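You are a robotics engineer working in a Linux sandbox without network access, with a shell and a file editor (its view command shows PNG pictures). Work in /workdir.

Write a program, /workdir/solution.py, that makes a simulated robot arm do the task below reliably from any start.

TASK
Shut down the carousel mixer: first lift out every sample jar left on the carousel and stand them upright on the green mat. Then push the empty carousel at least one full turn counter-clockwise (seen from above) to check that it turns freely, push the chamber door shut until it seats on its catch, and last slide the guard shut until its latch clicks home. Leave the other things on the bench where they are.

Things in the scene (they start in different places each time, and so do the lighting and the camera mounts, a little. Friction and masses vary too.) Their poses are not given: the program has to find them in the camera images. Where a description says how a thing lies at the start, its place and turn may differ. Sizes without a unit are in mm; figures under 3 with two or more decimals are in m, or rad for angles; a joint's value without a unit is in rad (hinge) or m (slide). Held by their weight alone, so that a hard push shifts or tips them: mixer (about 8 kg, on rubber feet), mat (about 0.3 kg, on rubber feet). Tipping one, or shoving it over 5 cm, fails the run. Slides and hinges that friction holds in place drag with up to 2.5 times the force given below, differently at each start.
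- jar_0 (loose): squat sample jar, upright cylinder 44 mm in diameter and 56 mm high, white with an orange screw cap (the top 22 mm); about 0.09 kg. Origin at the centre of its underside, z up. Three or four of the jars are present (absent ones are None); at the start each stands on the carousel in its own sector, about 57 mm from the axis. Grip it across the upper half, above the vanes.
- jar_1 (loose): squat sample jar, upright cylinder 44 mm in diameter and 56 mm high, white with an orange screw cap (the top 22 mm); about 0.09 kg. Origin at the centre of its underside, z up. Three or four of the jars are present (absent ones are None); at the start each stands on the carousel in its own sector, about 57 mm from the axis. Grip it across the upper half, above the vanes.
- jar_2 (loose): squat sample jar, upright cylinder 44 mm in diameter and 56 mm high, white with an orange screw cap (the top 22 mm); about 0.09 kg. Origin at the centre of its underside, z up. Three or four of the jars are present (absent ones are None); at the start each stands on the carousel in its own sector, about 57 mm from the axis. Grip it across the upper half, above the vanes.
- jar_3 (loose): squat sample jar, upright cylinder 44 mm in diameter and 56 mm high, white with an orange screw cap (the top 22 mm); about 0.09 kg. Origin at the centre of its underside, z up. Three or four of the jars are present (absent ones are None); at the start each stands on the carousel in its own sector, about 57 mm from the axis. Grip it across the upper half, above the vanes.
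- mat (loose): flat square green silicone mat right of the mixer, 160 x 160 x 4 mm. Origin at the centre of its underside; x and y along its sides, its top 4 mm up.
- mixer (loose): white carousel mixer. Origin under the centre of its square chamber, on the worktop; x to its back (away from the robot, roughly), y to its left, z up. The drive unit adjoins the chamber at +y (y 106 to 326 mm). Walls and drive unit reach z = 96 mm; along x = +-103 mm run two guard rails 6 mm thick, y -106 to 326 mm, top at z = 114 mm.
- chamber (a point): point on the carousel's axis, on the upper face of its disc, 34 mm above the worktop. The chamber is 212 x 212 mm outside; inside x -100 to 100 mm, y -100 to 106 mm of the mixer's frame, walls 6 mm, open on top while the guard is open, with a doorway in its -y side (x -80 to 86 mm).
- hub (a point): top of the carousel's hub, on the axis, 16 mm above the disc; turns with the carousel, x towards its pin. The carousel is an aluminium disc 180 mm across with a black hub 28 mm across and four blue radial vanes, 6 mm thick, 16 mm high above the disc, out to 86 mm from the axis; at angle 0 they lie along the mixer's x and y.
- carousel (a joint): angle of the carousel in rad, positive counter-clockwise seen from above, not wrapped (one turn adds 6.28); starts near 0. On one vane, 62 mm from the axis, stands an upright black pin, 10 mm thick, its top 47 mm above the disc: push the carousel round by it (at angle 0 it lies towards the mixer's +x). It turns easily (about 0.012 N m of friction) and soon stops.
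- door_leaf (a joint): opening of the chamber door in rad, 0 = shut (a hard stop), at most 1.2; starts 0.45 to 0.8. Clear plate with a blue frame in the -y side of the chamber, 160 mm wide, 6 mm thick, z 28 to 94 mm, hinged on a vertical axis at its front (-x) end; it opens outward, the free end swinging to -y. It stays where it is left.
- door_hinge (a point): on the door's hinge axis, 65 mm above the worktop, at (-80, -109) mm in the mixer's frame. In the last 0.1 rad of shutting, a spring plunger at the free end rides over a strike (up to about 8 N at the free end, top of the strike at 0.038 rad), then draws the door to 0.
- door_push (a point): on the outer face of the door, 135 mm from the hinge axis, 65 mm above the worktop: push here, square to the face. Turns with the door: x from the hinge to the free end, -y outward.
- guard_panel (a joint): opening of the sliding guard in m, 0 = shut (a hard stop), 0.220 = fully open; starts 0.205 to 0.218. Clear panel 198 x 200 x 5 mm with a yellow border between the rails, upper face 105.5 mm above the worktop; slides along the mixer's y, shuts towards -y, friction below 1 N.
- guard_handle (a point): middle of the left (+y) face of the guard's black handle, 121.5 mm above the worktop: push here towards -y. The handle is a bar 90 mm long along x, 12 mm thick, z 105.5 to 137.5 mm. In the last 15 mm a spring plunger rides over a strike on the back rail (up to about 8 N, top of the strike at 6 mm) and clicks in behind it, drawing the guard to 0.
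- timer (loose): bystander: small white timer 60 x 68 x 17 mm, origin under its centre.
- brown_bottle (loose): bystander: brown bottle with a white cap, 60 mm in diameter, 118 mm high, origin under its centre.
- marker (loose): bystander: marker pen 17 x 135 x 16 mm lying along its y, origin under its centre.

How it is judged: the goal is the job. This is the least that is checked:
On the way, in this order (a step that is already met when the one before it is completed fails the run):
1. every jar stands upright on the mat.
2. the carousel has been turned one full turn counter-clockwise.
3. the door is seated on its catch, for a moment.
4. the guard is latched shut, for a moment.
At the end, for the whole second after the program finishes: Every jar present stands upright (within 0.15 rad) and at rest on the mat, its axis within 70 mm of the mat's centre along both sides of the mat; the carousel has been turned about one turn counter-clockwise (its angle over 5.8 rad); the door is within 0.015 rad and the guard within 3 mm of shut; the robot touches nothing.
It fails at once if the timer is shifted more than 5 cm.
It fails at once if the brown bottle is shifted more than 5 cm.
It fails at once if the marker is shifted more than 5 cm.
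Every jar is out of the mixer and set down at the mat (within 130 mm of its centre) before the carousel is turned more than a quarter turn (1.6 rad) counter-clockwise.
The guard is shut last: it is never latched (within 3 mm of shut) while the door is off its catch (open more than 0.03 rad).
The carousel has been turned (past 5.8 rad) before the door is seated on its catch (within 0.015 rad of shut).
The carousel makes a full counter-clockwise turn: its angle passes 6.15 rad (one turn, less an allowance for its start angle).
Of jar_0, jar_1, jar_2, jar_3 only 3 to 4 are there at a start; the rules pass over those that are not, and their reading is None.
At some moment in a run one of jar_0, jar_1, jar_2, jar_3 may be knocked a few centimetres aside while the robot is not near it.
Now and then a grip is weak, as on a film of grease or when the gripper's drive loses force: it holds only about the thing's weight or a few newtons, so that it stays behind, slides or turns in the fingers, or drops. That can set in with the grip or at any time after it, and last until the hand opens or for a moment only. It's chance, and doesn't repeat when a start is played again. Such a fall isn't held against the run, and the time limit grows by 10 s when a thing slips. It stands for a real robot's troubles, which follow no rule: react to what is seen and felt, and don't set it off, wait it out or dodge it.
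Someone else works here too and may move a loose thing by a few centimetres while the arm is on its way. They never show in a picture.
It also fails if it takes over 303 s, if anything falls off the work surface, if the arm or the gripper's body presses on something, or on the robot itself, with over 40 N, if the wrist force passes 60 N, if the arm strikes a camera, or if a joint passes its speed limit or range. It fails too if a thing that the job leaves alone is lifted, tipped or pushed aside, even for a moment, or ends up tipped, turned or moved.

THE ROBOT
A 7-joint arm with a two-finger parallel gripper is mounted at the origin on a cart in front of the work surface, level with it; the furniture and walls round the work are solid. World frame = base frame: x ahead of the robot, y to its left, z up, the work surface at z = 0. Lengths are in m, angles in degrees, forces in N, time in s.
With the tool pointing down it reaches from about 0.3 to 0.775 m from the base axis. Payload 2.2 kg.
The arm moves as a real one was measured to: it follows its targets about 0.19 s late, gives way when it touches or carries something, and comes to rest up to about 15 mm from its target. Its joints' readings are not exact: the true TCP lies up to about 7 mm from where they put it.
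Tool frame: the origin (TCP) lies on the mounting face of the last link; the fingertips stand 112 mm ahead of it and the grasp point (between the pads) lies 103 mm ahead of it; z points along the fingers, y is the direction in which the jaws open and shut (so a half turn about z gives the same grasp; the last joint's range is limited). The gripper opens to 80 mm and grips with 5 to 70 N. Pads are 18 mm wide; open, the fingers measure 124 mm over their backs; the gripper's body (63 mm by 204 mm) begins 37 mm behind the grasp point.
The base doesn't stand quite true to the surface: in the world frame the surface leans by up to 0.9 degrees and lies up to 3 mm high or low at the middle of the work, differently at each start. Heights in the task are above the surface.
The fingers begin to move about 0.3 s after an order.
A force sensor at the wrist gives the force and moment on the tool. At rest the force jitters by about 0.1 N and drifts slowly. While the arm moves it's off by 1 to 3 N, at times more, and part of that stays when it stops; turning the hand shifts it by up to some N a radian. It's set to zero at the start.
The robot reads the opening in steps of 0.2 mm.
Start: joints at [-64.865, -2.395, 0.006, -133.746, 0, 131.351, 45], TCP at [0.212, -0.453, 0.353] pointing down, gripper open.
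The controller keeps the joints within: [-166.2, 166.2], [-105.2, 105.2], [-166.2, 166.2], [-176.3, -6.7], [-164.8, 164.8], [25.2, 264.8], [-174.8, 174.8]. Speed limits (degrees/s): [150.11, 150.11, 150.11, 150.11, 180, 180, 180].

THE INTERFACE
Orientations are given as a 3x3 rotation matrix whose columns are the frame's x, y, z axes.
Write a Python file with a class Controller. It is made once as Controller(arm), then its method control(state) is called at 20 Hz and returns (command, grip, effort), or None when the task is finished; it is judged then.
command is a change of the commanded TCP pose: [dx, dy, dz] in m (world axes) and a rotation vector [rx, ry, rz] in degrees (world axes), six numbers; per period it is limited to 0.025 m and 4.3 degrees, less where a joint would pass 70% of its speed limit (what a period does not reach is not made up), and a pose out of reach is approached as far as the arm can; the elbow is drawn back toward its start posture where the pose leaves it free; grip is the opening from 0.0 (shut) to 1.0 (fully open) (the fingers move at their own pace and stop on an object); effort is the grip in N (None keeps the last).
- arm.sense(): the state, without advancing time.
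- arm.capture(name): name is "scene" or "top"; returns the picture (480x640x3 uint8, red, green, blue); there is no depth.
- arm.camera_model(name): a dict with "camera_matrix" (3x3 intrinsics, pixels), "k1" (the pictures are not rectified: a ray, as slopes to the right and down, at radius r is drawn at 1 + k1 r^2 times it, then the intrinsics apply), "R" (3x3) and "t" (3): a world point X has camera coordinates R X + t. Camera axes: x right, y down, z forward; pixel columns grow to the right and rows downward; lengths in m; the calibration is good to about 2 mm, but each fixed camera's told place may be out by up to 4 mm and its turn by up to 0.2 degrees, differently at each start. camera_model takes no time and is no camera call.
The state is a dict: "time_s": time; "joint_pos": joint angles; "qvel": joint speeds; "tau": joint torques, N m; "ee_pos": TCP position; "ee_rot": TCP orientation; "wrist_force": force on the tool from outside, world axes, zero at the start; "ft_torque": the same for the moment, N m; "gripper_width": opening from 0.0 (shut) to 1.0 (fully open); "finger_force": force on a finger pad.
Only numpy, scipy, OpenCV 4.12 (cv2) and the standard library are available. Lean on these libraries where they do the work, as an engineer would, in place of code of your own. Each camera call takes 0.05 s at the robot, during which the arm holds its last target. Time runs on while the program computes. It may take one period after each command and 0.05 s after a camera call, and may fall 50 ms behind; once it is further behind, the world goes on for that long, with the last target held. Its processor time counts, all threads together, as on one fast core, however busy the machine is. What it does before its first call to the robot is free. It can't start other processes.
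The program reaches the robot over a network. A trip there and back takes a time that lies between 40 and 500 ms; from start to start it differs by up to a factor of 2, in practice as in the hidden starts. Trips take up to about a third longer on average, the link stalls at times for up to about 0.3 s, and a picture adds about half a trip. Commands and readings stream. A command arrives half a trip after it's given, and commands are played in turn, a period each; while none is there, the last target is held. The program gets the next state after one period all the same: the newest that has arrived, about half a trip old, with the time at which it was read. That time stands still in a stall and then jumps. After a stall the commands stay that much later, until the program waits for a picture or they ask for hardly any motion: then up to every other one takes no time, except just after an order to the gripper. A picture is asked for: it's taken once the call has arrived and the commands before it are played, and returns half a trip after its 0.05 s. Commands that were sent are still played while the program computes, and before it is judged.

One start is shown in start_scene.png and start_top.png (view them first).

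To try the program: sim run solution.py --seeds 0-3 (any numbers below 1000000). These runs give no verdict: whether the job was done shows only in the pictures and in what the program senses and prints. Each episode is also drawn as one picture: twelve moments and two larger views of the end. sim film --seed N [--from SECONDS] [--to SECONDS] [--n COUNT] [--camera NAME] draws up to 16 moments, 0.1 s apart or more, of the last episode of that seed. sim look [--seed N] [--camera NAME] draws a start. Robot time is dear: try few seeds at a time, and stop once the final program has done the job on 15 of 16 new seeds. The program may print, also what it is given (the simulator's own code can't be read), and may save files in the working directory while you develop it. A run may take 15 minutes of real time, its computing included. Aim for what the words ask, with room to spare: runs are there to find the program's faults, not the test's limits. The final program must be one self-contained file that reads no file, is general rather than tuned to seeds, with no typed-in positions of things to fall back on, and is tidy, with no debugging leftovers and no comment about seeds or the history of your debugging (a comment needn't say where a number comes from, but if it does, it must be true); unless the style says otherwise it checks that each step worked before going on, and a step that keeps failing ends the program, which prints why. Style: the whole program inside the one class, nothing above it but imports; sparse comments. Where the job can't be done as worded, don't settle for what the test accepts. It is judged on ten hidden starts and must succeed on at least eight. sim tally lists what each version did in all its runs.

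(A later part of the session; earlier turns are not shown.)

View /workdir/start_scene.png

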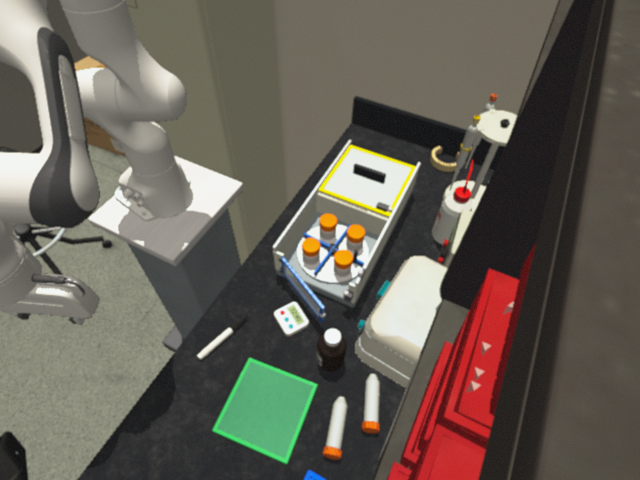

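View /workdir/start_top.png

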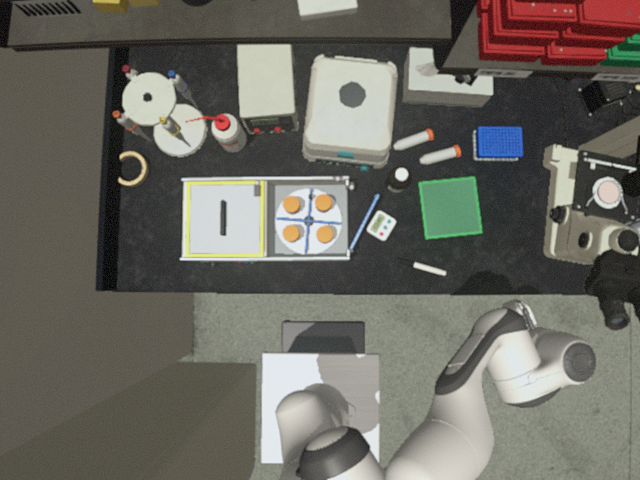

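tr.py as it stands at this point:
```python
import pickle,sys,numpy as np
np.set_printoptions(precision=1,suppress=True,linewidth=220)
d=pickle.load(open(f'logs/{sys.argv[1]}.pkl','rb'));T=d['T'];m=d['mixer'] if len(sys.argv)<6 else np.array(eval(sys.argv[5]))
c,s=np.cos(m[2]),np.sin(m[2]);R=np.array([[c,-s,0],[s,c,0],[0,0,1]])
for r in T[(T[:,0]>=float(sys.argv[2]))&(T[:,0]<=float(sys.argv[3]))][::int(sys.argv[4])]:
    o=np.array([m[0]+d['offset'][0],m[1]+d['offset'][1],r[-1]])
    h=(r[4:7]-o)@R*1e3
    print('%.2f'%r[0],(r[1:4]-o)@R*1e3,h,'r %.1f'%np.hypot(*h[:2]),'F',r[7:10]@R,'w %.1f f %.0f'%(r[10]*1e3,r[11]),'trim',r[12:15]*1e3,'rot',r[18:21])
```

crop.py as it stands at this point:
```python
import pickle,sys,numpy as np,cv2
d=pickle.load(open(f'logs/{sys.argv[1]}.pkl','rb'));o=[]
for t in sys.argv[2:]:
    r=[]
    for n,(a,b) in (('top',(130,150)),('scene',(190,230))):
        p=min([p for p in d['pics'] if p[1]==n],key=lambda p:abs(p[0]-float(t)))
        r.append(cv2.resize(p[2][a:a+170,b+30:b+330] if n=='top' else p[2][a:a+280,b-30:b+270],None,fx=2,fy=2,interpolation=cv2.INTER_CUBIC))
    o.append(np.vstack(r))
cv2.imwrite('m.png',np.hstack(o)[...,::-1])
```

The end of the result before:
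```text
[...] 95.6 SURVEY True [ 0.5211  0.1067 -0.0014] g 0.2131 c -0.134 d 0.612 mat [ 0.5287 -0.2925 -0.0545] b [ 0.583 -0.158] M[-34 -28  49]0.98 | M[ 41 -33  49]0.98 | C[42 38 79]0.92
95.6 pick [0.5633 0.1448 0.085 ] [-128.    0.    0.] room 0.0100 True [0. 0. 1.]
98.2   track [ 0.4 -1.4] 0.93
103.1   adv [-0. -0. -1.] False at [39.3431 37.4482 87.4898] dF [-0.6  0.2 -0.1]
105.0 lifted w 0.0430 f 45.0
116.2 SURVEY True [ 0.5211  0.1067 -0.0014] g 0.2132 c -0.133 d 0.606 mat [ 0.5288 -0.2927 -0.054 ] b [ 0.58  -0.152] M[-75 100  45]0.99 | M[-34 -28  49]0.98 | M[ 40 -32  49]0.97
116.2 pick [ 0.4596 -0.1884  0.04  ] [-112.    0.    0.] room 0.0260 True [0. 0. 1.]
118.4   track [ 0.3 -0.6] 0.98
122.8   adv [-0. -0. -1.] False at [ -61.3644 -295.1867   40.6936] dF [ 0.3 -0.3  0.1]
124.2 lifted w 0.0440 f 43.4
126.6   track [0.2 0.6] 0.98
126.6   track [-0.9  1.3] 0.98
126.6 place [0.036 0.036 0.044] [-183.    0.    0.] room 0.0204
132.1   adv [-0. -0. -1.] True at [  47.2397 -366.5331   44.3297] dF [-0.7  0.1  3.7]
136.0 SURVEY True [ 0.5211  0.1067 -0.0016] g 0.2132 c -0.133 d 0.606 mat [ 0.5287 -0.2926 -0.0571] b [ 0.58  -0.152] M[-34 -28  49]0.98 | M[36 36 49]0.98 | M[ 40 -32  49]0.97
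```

```bash
cd /workdir; python3 tr.py 006 107.5 113 6 | cut -c1-110; cat solution.py wrap.txt > dev.py; sim run dev.py --seeds 5-8
```

```text
107.51 [   5.6 -192.1  194.4] [  10.2 -110.4  194.4] r 110.9 F [ 0.4  0.2 -0.8] w 43.0 f 45 trim [-10.1   5.4 
107.81 [  -5.9 -264.8  194.4] [  -4.4 -179.1  197. ] r 179.2 F [-0.9  0.2 -2.1] w 43.0 f 45 trim [-10.1   5.4 
108.11 [ -16.7 -332.8  194.4] [ -15.4 -247.2  197.6] r 247.7 F [ 0.4  0.4 -0.6] w 43.0 f 45 trim [-10.1   5.4 
108.41 [ -19.  -347.7  194.9] [ -25.2 -315.1  199. ] r 316.1 F [ 0.4  0.  -1.1] w 43.0 f 45 trim [-10.1   5.4 
108.71 [ -19.  -347.7  193.1] [ -25.6 -346.6  190.4] r 347.5 F [ 0.7 -0.8 -1.9] w 43.0 f 45 trim [-8.2  5.   5
109.01 [ -19.  -347.7  165.9] [ -19.2 -343.6  192.1] r 344.1 F [ 0.4  0.2 -1. ] w 43.0 f 45 trim [-6.9  3.8  6
109.31 [ -19.  -347.7  131.2] [ -19.8 -343.9  179.3] r 344.5 F [ 0.6 -0.  -0.8] w 43.0 f 45 trim [-7.1  1.8  6
109.61 [ -19.  -347.7   97.2] [ -22.  -345.9  142.5] r 346.6 F [ 0.1  0.8 -0.7] w 43.0 f 45 trim [-6.   0.6  6
109.91 [ -19.  -347.7   84.9] [ -21.3 -347.   108.3] r 347.7 F [-0.3  0.2 -1.1] w 43.0 f 45 trim [-4.7  0.1  6
110.21 [ -19.  -347.7   84.9] [ -19.9 -349.1   90.6] r 349.7 F [ 0.1 -0.8 -0.6] w 43.0 f 45 trim [-4.   0.3  6
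110.51 [ -19.  -347.7   84.9] [ -18.1 -349.2   90.2] r 349.6 F [ 0.2 -0.5 -0.8] w 43.0 f 45 trim [-4.   1.1  5
110.81 [ -19.  -347.7   84.9] [ -17.1 -349.1   89.8] r 349.5 F [-0.1 -0.4 -0.9] w 43.0 f 45 trim [-4.7  1.8  2
111.11 [ -19.  -347.7   84.9] [ -16.4 -349.1   89.3] r 349.5 F [ 0.  -0.3 -0. ] w 51.4 f 0 trim [-5.9  2.5  0.
111.41 [ -19.  -347.7   84.8] [ -16.3 -349.2   88.8] r 349.6 F [ 0.1 -0.3  0.5] w 78.6 f 0 trim [-7.2  3.2 -1.
111.70 [ -19.  -347.7   84.9] [ -16.7 -349.6   87. ] r 350.0 F [ 0.4 -0.6  0.7] w 80.0 f 0 trim [-8.4  4.  -2.
112.01 [ -19.  -347.7   84.9] [ -18.1 -349.5   84.5] r 350.0 F [ 0.2 -0.8  0.6] w 80.0 f 0 trim [-9.1  4.9 -3.
112.31 [ -19.  -347.7   84.9] [ -18.7 -348.8   83. ] r 349.3 F [ 0.2 -0.5  0.7] w 80.0 f 0 trim [-9.3  5.6 -2.
112.61 [ -18.9 -348.3   82.7] [ -18.9 -348.    82.5] r 348.5 F [ 0.3 -0.8  0.9] w 80.0 f 0 trim [ 0.  -0.1  0.
112.91 [ -18.9 -348.3   83.4] [ -15.2 -348.9   82.4] r 349.3 F [-0.1 -0.3  0.3] w 80.0 f 0 trim [-0.6 -0.1  0.
seed 5: ran (168.28 s, 1.94 s of it while the program computed)
  peaks (forces smoothed over 0.04 s; joint_speed as a share of its limit): {'wrist_N': 20.31, 'joint_speed': 0.51}; upsets: ['jar_3 knocked at 52.2 s']
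  printed:
    Done: jars on the mat, carousel turned, door and guard shut.
    /workdir/logs/007 166.4 SURVEY True [ 0.5166  0.0811 -0.0673] g -0.0010 c 6.392 d 0.014 mat [ 0.5079 -0.4145  0.0726] b [ 0.565 -0.209] M[40 39 49]0.97 | M[-32 -31  49]0.96 | M[ 41 -27  49]0.96
seed 6: ran (187.67 s, 3.33 s of it while the program computed)
  peaks (forces smoothed over 0.04 s; joint_speed as a share of its limit): {'wrist_N': 29.81, 'joint_speed': 0.5}; upsets: ['jar_0 knocked at 22.9 s']
  printed:
    106 s: moving the jars: the hand met something on the way down
    117 s: moving the jars: the hand met something on the way down
    128 s: moving the jars: the hand met something on the way down
    139 s: moving the jars: the hand met something on the way down
    150 s: moving the jars: the hand met something on the way down
    160 s: moving the jars: the hand met something on the way down
    171 s: moving the jars: the hand met something on the way down
    182 s: moving the jars: the hand met something on the way down
    Stopped: moving the jars has not worked in 11 attempts
    /workdir/logs/008 185.8 SURVEY True [ 0.5455  0.1399 -0.0482] g 0.2164 c 0.096 d 0.684 mat [ 0.5581 -0.2927 -0.2235] b [ 0.592 -0.146] M[-32 -33  49]0.97 | M[-32  40  49]0.97 | M[ 40 -32  49]0.96 | C[53 86 79]0.96
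seed 7: ran (201.48 s, 3.34 s of it while the program computed)
  peaks (forces smoothed over 0.04 s; joint_speed as a share of its limit): {'wrist_N': 20.91, 'joint_speed': 0.51}; upsets: ['jar_1 knocked at 29.5 s']
  printed:
    109 s: moving the jars: the jar slipped out of the fingers
    Done: jars on the mat, carousel turned, door and guard shut.
    /workdir/logs/010 199.5 SURVEY True [ 0.5116  0.1267 -0.0735] g -0.0005 c 6.415 d 0.016 mat [ 0.5417 -0.3405 -0.0997] b [ 0.577 -0.173] M[40 38 49]0.98 | M[ 41 -33  49]0.97 | M[-32 -33  49]0.97 | M[-33  39  49]0.97
seed 8: ran (186.23 s, 2.18 s of it while the program computed)
  peaks (forces smoothed over 0.04 s; joint_speed as a share of its limit): {'wrist_N': 17.9, 'joint_speed': 0.5}; upsets: ['jar_3 knocked at 31.1 s', 'mat was moved 16 mm at 43.3 s']
  printed:
    43 s: the mat has been moved
    Done: jars on the mat, carousel turned, door and guard shut.
    /workdir/logs/009 184.5 SURVEY True [0.5079 0.1544 0.0331] g 0.0000 c 6.511 d 0.008 mat [ 0.5365 -0.3413 -0.1297] b [ 0.58  -0.191] M[-30 -30  49]0.99 | M[-32  41  49]0.98 | M[39 39 49]0.98 | M[ 38 -31  49]0.98
seed 5 drawn, picture: /workdir/pics/film_29_5.png
seed 6 drawn, picture: /workdir/pics/film_29_6.png
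seed 7 drawn, picture: /workdir/pics/film_29_7.png
seed 8 drawn, picture: /workdir/pics/film_29_8.png
4 run
```

```bash
cd /workdir; cat logs/008.txt | cut -c1-230 | head -60; python3 crop.py 008 0 33 100; sim film --seed 6 --from 21 --to 26 --n 6 --camera scene; python3 tr.py 008 102 107 4; grep -n "" logs/010.txt | sed -n 30,55p | cut -c1-220; python3 tr.py 010 105 110 3
```

View /workdir/m.png

```text
0.0 SURVEY True [ 0.5456  0.1399 -0.0478] g 0.2151 c 0.097 d 0.684 mat [ 0.5581 -0.2923 -0.2268] b [ 0.592 -0.146] C[-38  37  79]0.91 | C[43 37 79]0.90 | C[ 40 -38  79]0.90 | C[-41 -39  79]0.90
6.8   adv [-0. -0. -1.] True at [  2.9322 146.9171 121.1224] dF [-3.1 -1.5  6.5]
7.5 touch [-0. -0. -1.] [3.0205 1.7748 6.6224]
12.6   adv [-1.  0. -0.] True at [-87.144   30.6234 112.6043] dF [ 4.3  0.4 -3.3]
13.4 touch [-1.  0. -0.] [3.8814 0.4383 3.2267]
19.9   adv [0. 1. 0.] True at [-1.2689 98.453  97.86  ] dF [-2.5 -4.1  2.2]
20.7 touch [0. 1. 0.] [2.6536 1.3277 6.4824]
25.2   adv [-0. -0. -1.] True at [-104.7842  -44.2418  122.6994] dF [-4.9 -0.9 11.4]
25.9 touch [-0. -0. -1.] [2.1751 2.1096 6.3219]
30.3   adv [-0. -0. -1.] True at [101.134  -45.5959 121.879 ] dF [-1.4 -0.1  4. ]
31.1 touch [-0. -0. -1.] [2.0287 0.761  5.5014]
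31.1 cal [0.0039 0.0013 0.0061] [-0.0038  0.0039]
34.0 SURVEY True [ 0.5456  0.1399 -0.0478] g 0.2164 c 0.097 d 0.666 mat [ 0.5581 -0.2924 -0.2187] b [ 0.592 -0.146] C[53 86 79]0.96 | C[-38  37  79]0.91 | C[ 41 -38  79]0.89 | C[-41 -39  79]0.89
34.0 pick [0.5843 0.1004 0.074 ] [-82.   0.   0.] room 0.0100 True [0. 0. 1.]
37.0   track [-0.8 -2.2] 0.94
42.2   adv [-0. -0. -1.] False at [ 37.0533 -37.9712  75.2717] dF [ 0.2  0.1 -0.2]
43.9 lifted w 0.0430 f 45.0
46.7 place [-0.036 -0.036  0.044] [-88.   0.   0.] room 0.0492
51.9   adv [-0. -0. -1.] True at [  -6.5806 -460.52     45.2762] dF [-0.9  0.8  3.9]
55.7 SURVEY True [ 0.5456  0.14   -0.048 ] g 0.2163 c 0.096 d 0.676 mat [ 0.558  -0.2924 -0.2227] b [ 0.592 -0.146] M[-32 -33  49]0.97 | C[53 86 79]0.96 | C[-38  37  79]0.90 | C[-41 -39  79]0.89
55.7 pick [0.5094 0.1783 0.083 ] [-52.   0.   0.] room 0.0120 True [0. 0. 1.]
58.3   track [-0.1  0.4] 0.97
63.2   adv [-0. -0. -1.] False at [-40.7372  35.5661  84.2923] dF [ 0.2 -0.2 -0.3]
65.1 lifted w 0.0430 f 45.0
68.0   track [-0.5  0.3] 0.98
68.0 place [-0.036  0.036  0.053] [-43.   0.   0.] room 0.0210
73.1   adv [-0. -0. -1.] True at [   6.28   -389.5189   53.9797] dF [-0.7  0.5  3.7]
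76.9 SURVEY True [ 0.5455  0.14   -0.0484] g 0.2163 c 0.096 d 0.684 mat [ 0.5581 -0.2924 -0.2187] b [ 0.592 -0.146] M[-32 -33  49]0.97 | M[-32  39  49]0.96 | C[53 86 79]0.96 | C[-41 -39  79]0.89
76.9 pick [0.503  0.1027 0.074 ] [-90.   0.   0.] room 0.0189 True [0. 0. 1.]
79.3   track [-0.1 -1.6] 0.93
84.4   adv [-0. -0. -1.] False at [-43.9626 -39.9218  74.9372] dF [-0.3 -0.3  0.1]
85.9 lifted w 0.0430 f 45.0
88.6   track [-0.3  0.4] 0.98
88.6   track [-0.6 -0.5] 0.98
88.6 place [ 0.036 -0.036  0.044] [-88.   0.   0.] room 0.0205
94.0   adv [-0. -0. -1.] True at [  63.4054 -473.0547   45.5539] dF [-0.6  0.6  3.9]
98.3 SURVEY True [ 0.5455  0.14   -0.0482] g 0.2163 c 0.096 d 0.684 mat [ 0.5581 -0.2926 -0.2227] b [ 0.592 -0.146] M[-32 -33  49]0.97 | M[-32  40  49]0.96 | M[ 40 -32  49]0.96 | C[53 86 79]0.96
98.3 pick [0.6029 0.2234 0.074 ] [-8.  0.  0.] room -0.0059 True [0. 0. 1.]
101.3   track [-0.9 -2.4] 0.98
105.8   adv [-0. -0. -1.] True at [ 51.0613  85.702  114.2059] dF [-3.4 -0.9  5. ]
109.8 SURVEY True [ 0.5455  0.14   -0.0482] g 0.2163 c 0.096 d 0.684 mat [ 0.5582 -0.2923 -0.2213] b [ 0.592 -0.146] M[-32 -33  49]0.97 | M[-32  39  49]0.96 | M[ 40 -33  49]0.96 | C[53 86 79]0.96
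109.8 pick [0.6028 0.2233 0.074 ] [-8.  0.  0.] room -0.0059 True [0. 0. 1.]
112.8   track [-0.9 -2.5] 0.98
116.9   adv [-0. -0. -1.] True at [ 51.083   85.7026 114.1009] dF [-3.2 -1.3  5. ]
120.8 SURVEY True [ 0.5455  0.14   -0.0482] g 0.2164 c 0.095 d 0.684 mat [ 0.5581 -0.2924 -0.2268] b [ 0.592 -0.146] M[-32 -33  49]0.97 | M[-32  39  49]0.97 | C[53 86 79]0.96 | M[ 40 -33  49]0.96
120.8 pick [0.6027 0.2234 0.074 ] [-8.  0.  0.] room -0.0060 True [0. 0. 1.]
123.5   track [-0.7 -2.5] 0.98
127.7   adv [-0. -0. -1.] True at [ 51.0157  85.7434 113.8714] dF [-3.2 -0.9  5.1]
131.6 SURVEY True [ 0.5456  0.14   -0.0479] g 0.2164 c 0.097 d 0.686 mat [ 0.5581 -0.2924 -0.2235] b [ 0.592 -0.146] M[-32 -33  49]0.97 | M[-32  39  49]0.96 | M[ 40 -33  49]0.96 | C[53 86 79]0.96
131.6 pick [0.6028 0.2234 0.074 ] [-8.  0.  0.] room -0.0060 True [0. 0. 1.]
134.4   track [-1.  -2.3] 0.98
138.6   adv [-0. -0. -1.] True at [ 50.9353  85.4379 113.6001] dF [-3.6 -1.4  5.2]
142.5 SURVEY True [ 0.5455  0.1399 -0.0481] g 0.2165 c 0.095 d 0.682 mat [ 0.5582 -0.2923 -0.2235] b [ 0.592 -0.146] M[-32 -33  49]0.97 | M[-32  39  49]0.97 | C[53 86 79]0.96 | M[ 40 -33  49]0.96
142.5 pick [0.6028 0.2234 0.074 ] [-8.  0.  0.] room -0.0060 True [0. 0. 1.]
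145.4   track [-1.  -2.3] 0.98
149.6   adv [-0. -0. -1.] True at [ 51.0622  85.7527 113.9747] dF [-3.2 -1.2  5.3]
153.4 SURVEY True [ 0.5456  0.1399 -0.0481] g 0.2164 c 0.096 d 0.684 mat [ 0.5581 -0.2924 -0.2235] b [ 0.592 -0.146] M[-32 -33  49]0.97 | M[-32  39  49]0.97 | M[ 40 -33  49]0.96 | C[53 86 79]0.96
153.4 pick [0.6029 0.2234 0.074 ] [-8.  0.  0.] room -0.0060 True [0. 0. 1.]
156.3   track [-0.9 -2.4] 0.98
160.5   adv [-0. -0. -1.] True at [ 51.0191  85.7245 113.9897] dF [-2.9 -0.9  5. ]
picture: /workdir/pics/part_2_6.png
102.03 [ 53.3  86.1 182.7] [ 48.3  81.4 195.7] r 94.7 F [-1.5 -1.2 -0.1] w 70.0 f 0 trim [ 0.  -1.2  2. ] rot [ 0.1 -0.4 -0.4]
102.23 [ 53.3  86.1 159.9] [ 49.   81.  193.5] r 94.7 F [-1.1 -1.3  0.7] w 70.0 f 0 trim [1.5 0.3 2. ] rot [-0.2 -0.4 -0.2]
102.43 [ 53.3  86.1 136.4] [ 47.4  80.9 180.1] r 93.7 F [-1.1 -1.3  0. ] w 70.0 f 0 trim [3.2 1.9 2. ] rot [-0.7  0.6 -0.1]
102.63 [ 53.3  86.1 117.3] [ 47.6  82.2 156.7] r 95.0 F [-1.  -1.   0.2] w 70.0 f 0 trim [5.1 3.2 2. ] rot [-0.8  1.1 -0. ]
102.83 [ 53.3  86.1 113. ] [ 49.3  83.7 132.3] r 97.1 F [-1.7 -1.3 -0.6] w 70.0 f 0 trim [6.7 4.1 2. ] rot [-0.7  1.1  0. ]
103.03 [ 53.3  86.1 113. ] [ 50.7  85.1 116.1] r 99.0 F [-4.3 -1.7  2. ] w 70.0 f 1 trim [7.6 4.5 2. ] rot [-0.6  1.2  0.1]
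103.23 [ 53.3  86.1 113. ] [ 50.7  85.6 115.1] r 99.5 F [-7.2 -3.5  4.4] w 70.0 f 3 trim [8.5 4.7 2. ] rot [-0.6  1.2 -0.1]
103.43 [ 53.3  86.1 113. ] [ 50.8  85.7 115.1] r 99.6 F [-8.1 -4.1  5.2] w 70.0 f 4 trim [9.3 4.8 1.7] rot [-0.5  1.2 -0.2]
103.63 [ 53.3  86.1 113. ] [ 50.8  85.7 115.1] r 99.6 F [-8.5 -3.9  5.4] w 70.0 f 4 trim [10.1  4.9  1. ] rot [-0.5  1.3 -0.2]
103.83 [ 53.3  86.1 113. ] [ 50.9  85.7 115.1] r 99.6 F [-9.5 -4.4  6.1] w 70.0 f 4 trim [10.8  5.   0.4] rot [-0.5  1.3 -0.2]
104.03 [ 53.3  86.1 113. ] [ 50.9  85.7 115.1] r 99.7 F [-10.8  -4.9   6.6] w 70.0 f 5 trim [11.2  5.1  0. ] rot [-0.5  1.3 -0.2]
104.23 [ 53.3  86.1 113. ] [ 51.   85.7 115.1] r 99.7 F [-11.4  -5.    6.8] w 70.0 f 5 trim [12.   5.2 -0.6] rot [-0.5  1.3 -0.2]
104.42 [ 53.3  86.1 113. ] [ 51.   85.7 115.1] r 99.7 F [-11.9  -5.4   7.2] w 70.0 f 6 trim [12.7  5.2 -1.3] rot [-0.4  1.3 -0.2]
104.63 [ 53.3  86.1 113. ] [ 51.1  85.7 115.1] r 99.8 F [-13.2  -5.9   7.8] w 69.8 f 6 trim [13.4  5.3 -2. ] rot [-0.4  1.3 -0.2]
104.83 [ 53.3  86.1 113. ] [ 51.1  85.7 115.1] r 99.8 F [-14.3  -6.1   8.4] w 69.8 f 7 trim [14.1  5.4 -2.6] rot [-0.4  1.2 -0.2]
105.03 [ 53.3  86.1 113. ] [ 51.1  85.7 115. ] r 99.8 F [-15.   -6.2   9.1] w 69.8 f 7 trim [14.8  5.5 -3.3] rot [-0.3  1.1 -0.2]
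105.22 [ 53.3  86.1 113. ] [ 51.1  85.7 114.8] r 99.8 F [-15.1  -6.2   9.3] w 69.8 f 7 trim [15.5  5.6 -3.9] rot [-0.3  1.  -0.2]
105.43 [ 53.3  86.1 106. ] [ 51.1  85.7 114.7] r 99.8 F [-16.   -6.5   9.6] w 69.8 f 8 trim [16.2  5.7 -4.4] rot [-0.2  0.8 -0.1]
105.63 [53.3 86.1 99. ] [ 51.1  85.7 114.5] r 99.8 F [-17.1  -6.8  11.1] w 69.8 f 8 trim [16.9  5.8 -4.5] rot [-0.2  0.7 -0.1]
105.83 [53.3 86.1 93.8] [ 51.1  85.7 114.2] r 99.8 F [-18.9  -7.5  14.7] w 69.8 f 9 trim [17.6  5.9 -4.5] rot [-0.1  0.6 -0.1]
106.03 [53.3 86.1 93.8] [ 51.1  85.8 113.9] r 99.8 F [-20.8  -8.2  18.5] w 69.8 f 10 trim [18.3  5.9 -4.5] rot [-0.   0.4 -0.1]
106.23 [ 51.1  85.8 113.7] [ 51.1  85.8 113.7] r 99.9 F [-21.9  -8.5  20.3] w 69.8 f 11 trim [0. 0. 0.] rot [ 0.   0.3 -0.2]
106.43 [ 51.1  85.8 113.7] [ 51.1  85.8 113.7] r 99.9 F [-22.1  -8.4  20.3] w 69.8 f 11 trim [-0.  0.  0.] rot [ 0.   0.3 -0.1]
106.63 [ 51.1  85.8 113.8] [ 50.5  85.6 113.9] r 99.4 F [-6.3 -3.3  3.9] w 70.0 f 3 trim [ 0.1  0.  -0. ] rot [ 0.2 -0.1  0. ]
106.83 [ 51.1  85.8 123.5] [ 50.2  85.4 112.9] r 99.0 F [-5.  -2.6  3.5] w 70.0 f 2 trim [0.3 0.1 0.1] rot [ 0.7 -1.2  0.5]
30:82.1   track [-0.2 -1.9] 0.92
31:87.3   adv [-0. -0. -1.] False at [ 33.4926 -45.2513  76.0497] dF [-0.3  0.  -0.6]
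32:89.0 lifted w 0.0430 f 45.0
33:91.8   track [-0.7  0.3] 0.98
34:91.8   track [-0.3  0.2] 0.97
35:91.8 place [-0.036  0.036  0.044] [-36.   0.   0.] room 0.0211
36:97.0   adv [-0. -0. -1.] True at [  31.9896 -426.4897   45.4684] dF [-0.5  0.6  3.7]
37:100.7 SURVEY True [ 0.5113  0.1261 -0.0746] g 0.2092 c -0.031 d 0.774 mat [ 0.5416 -0.3404 -0.0977] b [ 0.577 -0.176] M[-32 -33  49]0.97 | M[ 41 -33  49]0.97 | M[-32  39  49]0.97 | C[-79  27  79]0.92
38:100.7 pick [0.4349 0.159  0.081 ] [-98.   0.   0.] room 0.0041 True [0. 0. 1.]
39:103.3   track [ 1.4 -1.5] 0.95
40:106.4   adv [-0. -0. -1.] False at [-79.3438  27.0605  84.1291] dF [ 0.4 -0.4 -0.1]
41:107.7 lifted w 0.0430 f 45.0
42:111.9 SURVEY True [ 0.5114  0.1258 -0.0741] g 0.2095 c -0.010 d 0.770 mat [ 0.5416 -0.3404 -0.095 ] b [ 0.577 -0.176] M[-32 -33  49]0.97 | M[ 41 -33  49]0.97 | M[-32  39  49]0.97 | C[-77  30  79]0.93
43:111.9 pick [0.4369 0.1617 0.081 ] [-98.   0.   0.] room 0.0058 True [0. 0. 1.]
44:114.3   track [ 1.6 -1. ] 0.96
45:117.2   adv [-0. -0. -1.] False at [-77.4743  30.038   84.8794] dF [-0.  -0.3 -0.3]
46:119.1 lifted w 0.0430 f 45.0
47:122.2   track [-0.2  0.3] 0.97
48:122.2   track [-0.7  0.5] 0.98
49:122.2   track [-0.   0.4] 0.98
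50:122.2 place [0.036 0.036 0.051] [-140.    0.    0.] room 0.0146
51:127.3   adv [-0. -0. -1.] True at [ 102.1233 -427.984    52.4668] dF [-0.8  0.3  4. ]
52:131.3 SURVEY True [ 0.5115  0.1258 -0.0741] g 0.2094 c -0.009 d 0.766 mat [ 0.5416 -0.3404 -0.0965] b [ 0.577 -0.176] M[40 37 49]0.98 | M[-32 -33  49]0.97 | M[ 41 -33  49]0.97 | M[-32  39  49]0.97
53:136.8   adv [-0. -0. -1.] False at [ 57.7316 -26.6699  77.9501] dF [-0.4 -0.   0.2]
54:148.1 SURVEY True [ 0.5113  0.1258 -0.0747] g 0.2095 c 3.259 d 0.770 mat [ 0.5417 -0.3405 -0.098 ] b [ 0.577 -0.176] M[40 38 49]0.98 | M[ 41 -33  49]0.97 | M[-32 -33  49]0.97 | M[-33  39  49]0.97
55:155.1   adv [-0. -0. -1.] False at [-60.0887  20.0488  82.0629] dF [ 0.6  0.1 -0.5]
105.03 [-78.9  26.6 113. ] [-81.1  26.3 112.5] r 85.3 F [-0.9  0.1 -0.1] w 70.0 f 0 trim [4.8 3.8 1. ] rot [0.1 0.7 0. ]
105.17 [-78.9  26.6 111.3] [-80.2  27.  112.8] r 84.6 F [-0.5  0.4 -0.2] w 70.0 f 0 trim [5.2 3.8 1.1] rot [0.  0.5 0.1]
105.33 [-78.9  26.6 106. ] [-79.5  27.1 112.9] r 84.0 F [-0.7  0.  -0.3] w 70.0 f 0 trim [5.4 3.6 1.1] rot [-0.1  0.4  0.1]
105.47 [-78.9  26.6 100.7] [-78.8  27.  112.8] r 83.3 F [-0.4 -0.  -0.6] w 70.0 f 0 trim [5.4 3.5 1.1] rot [-0.1  0.2  0.2]
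105.62 [-78.9  26.6  95.5] [-78.1  27.  111.3] r 82.6 F [-0.7  0.2 -0.2] w 70.0 f 0 trim [5.3 3.5 1.1] rot [-0.1  0.   0.1]
105.78 [-78.9  26.6  90.2] [-78.   27.1 106.8] r 82.6 F [-0.9  0.4  0.1] w 70.0 f 0 trim [5.1 3.4 1.1] rot [-0. -0.  0.]
105.92 [-78.9  26.6  85. ] [-78.3  27.1 101.1] r 82.8 F [-0.2 -0.2 -0.5] w 70.0 f 0 trim [4.9 3.3 1.1] rot [ 0.1  0.  -0.1]
106.08 [-78.9  26.6  81. ] [-78.6  27.   95.4] r 83.1 F [-0.6 -0.3 -0.2] w 70.0 f 0 trim [4.8 3.2 1.1] rot [ 0.1  0.1 -0.1]
106.22 [-78.9  26.6  81. ] [-78.9  26.8  90.1] r 83.4 F [-0.2 -0.2 -0.2] w 70.0 f 0 trim [4.8 3.1 1.1] rot [ 0.1  0.1 -0.1]
106.38 [-78.9  26.6  81. ] [-79.4  26.7  85.3] r 83.7 F [-0.2 -0.  -0.2] w 70.0 f 0 trim [4.8 3.1 1.1] rot [ 0.1  0.1 -0.1]
106.53 [-78.9  26.6  81. ] [-79.7  26.4  82.9] r 83.9 F [-0.6  0.1 -0.5] w 70.0 f 0 trim [5.  3.1 1.1] rot [ 0.1  0.1 -0.1]
106.67 [-78.9  26.6  81. ] [-79.5  26.4  82.7] r 83.8 F [-0.5 -0.3 -0.1] w 70.0 f 0 trim [5.2 3.2 0.8] rot [-0.   0.1 -0. ]
106.83 [-78.9  26.6  81. ] [-79.4  26.3  82.6] r 83.6 F [-0.5  0.1 -0.1] w 70.0 f 0 trim [5.3 3.3 0.4] rot [-0.1  0.   0. ]
106.97 [-78.9  26.6  81. ] [-79.3  26.2  82.5] r 83.5 F [-0.5 -0.  -0.1] w 70.0 f 0 trim [5.4 3.3 0.1] rot [-0.2 -0.1  0. ]
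107.12 [-78.9  26.6  81. ] [-79.1  26.   82.5] r 83.3 F [-0.6 -0.2 -0.4] w 70.0 f 0 trim [ 5.5  3.5 -0.3] rot [-0.3 -0.1  0.1]
107.28 [-78.9  26.6  81. ] [-79.   26.   82.4] r 83.1 F [-0.5 -0.1 -0.3] w 69.3 f 0 trim [ 5.5  3.6 -0.6] rot [-0.4 -0.2  0.1]
107.42 [-78.9  26.6  81. ] [-78.9  25.9  82.3] r 83.0 F [-0.5 -0.1 -0.3] w 56.7 f 0 trim [ 5.5  3.8 -1. ] rot [-0.5 -0.2  0.1]
107.58 [-78.9  26.6  81. ] [-78.7  26.1  82.3] r 82.9 F [-0.6 -0.2 -0.1] w 43.0 f 45 trim [ 5.5  4.  -1.3] rot [-0.5 -0.3  0.2]
107.72 [-78.9  26.6  81.1] [-78.7  26.2  82.3] r 82.9 F [-1.  -0.3  0.8] w 43.0 f 45 trim [ 5.5  4.1 -1.6] rot [-0.5 -0.3  0. ]
107.88 [-78.9  26.6  85.1] [-78.7  26.7  82.2] r 83.1 F [-0.7 -0.  -0.4] w 43.7 f 2 trim [ 5.4  4.1 -1.9] rot [-0.4 -0.3 -0.1]
108.03 [-78.9  26.6  98.2] [-79.   26.7  81.7] r 83.4 F [-0.8  0.1 -0.4] w 43.7 f 2 trim [ 5.4  4.1 -1.9] rot [-0.4 -0.2 -0.4]
108.17 [-78.9  26.6 115.2] [-78.7  27.1  81.8] r 83.3 F [-0.7 -0.6 -0.6] w 43.7 f 2 trim [ 5.4  4.  -1.9] rot [-0.3 -0.2 -0.6]
108.33 [-78.9  26.6 132.2] [-76.2  28.6  84.5] r 81.4 F [-0.3 -0.7 -0.8] w 43.7 f 2 trim [ 5.   3.7 -1.9] rot [ 0.1 -0.5 -0.6]
108.47 [-78.9  26.6 149.3] [-73.   29.6  94.7] r 78.7 F [-1.  -0.4 -1. ] w 43.5 f 2 trim [ 3.8  3.2 -1.9] rot [ 0.3 -0.9 -0.6]
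108.62 [-78.9  26.6 154.9] [-71.2  29.9 112. ] r 77.2 F [ 0.  -0.6 -0.6] w 21.9 f 0 trim [ 2.3  2.5 -1.9] rot [ 0.3 -1.  -0.5]
108.78 [-78.9  26.6 155. ] [-71.2  29.7 131.2] r 77.2 F [-0.9 -0.   0.4] w 1.4 f 0 trim [ 0.9  1.9 -1.9] rot [ 0.2 -1.  -0.4]
108.92 [-78.9  26.6 155. ] [-71.6  29.6 146.3] r 77.5 F [0.2 0.5 0.9] w 0.5 f 0 trim [-0.5  1.3 -1.9] rot [ 0.1 -1.2 -0.3]
109.08 [-71.8  29.6 148.8] [-72.4  29.4 150.2] r 78.2 F [-0.4 -0.1 -0.3] w 0.5 f 0 trim [ 0.1  0.  -0.2] rot [ 0.  -1.1 -0.2]
109.22 [-71.8  29.6 148.8] [-73.8  28.4 149. ] r 79.0 F [-1.5 -0.3 -0.5] w 0.5 f 0 trim [ 0.5  0.2 -0.4] rot [-0.  -0.9 -0.2]
109.38 [-71.8  29.6 148.9] [-73.5  26.9 148.2] r 78.2 F [-0.6 -0.4 -0.4] w 0.5 f 0 trim [ 0.9  0.7 -0.3] rot [-0.1 -0.8 -0.1]
109.53 [-71.8  29.6 153.6] [-73.5  26.2 147.4] r 78.0 F [-0.8  0.  -0.2] w 0.5 f 0 trim [ 1.4  1.4 -0. ] rot [-0.1 -0.7 -0.1]
109.67 [-71.8  29.6 168.8] [-73.6  26.4 147.2] r 78.2 F [-0.8 -0.1 -0.5] w 0.5 f 0 trim [1.8 2.1 0.1] rot [-0.1 -0.6 -0.1]
109.83 [-71.8  29.6 186.3] [-73.   27.3 148.4] r 77.9 F [-1.2 -0.1 -0.7] w 0.5 f 0 trim [2.2 2.7 0.1] rot [-0.1 -0.5 -0.1]
109.97 [-71.8  29.6 194.3] [-70.4  29.1 154. ] r 76.1 F [-0.3  0.4 -1.5] w 0.5 f 0 trim [2.1 3.  0.1] rot [-0.2 -0.1 -0.1]
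```

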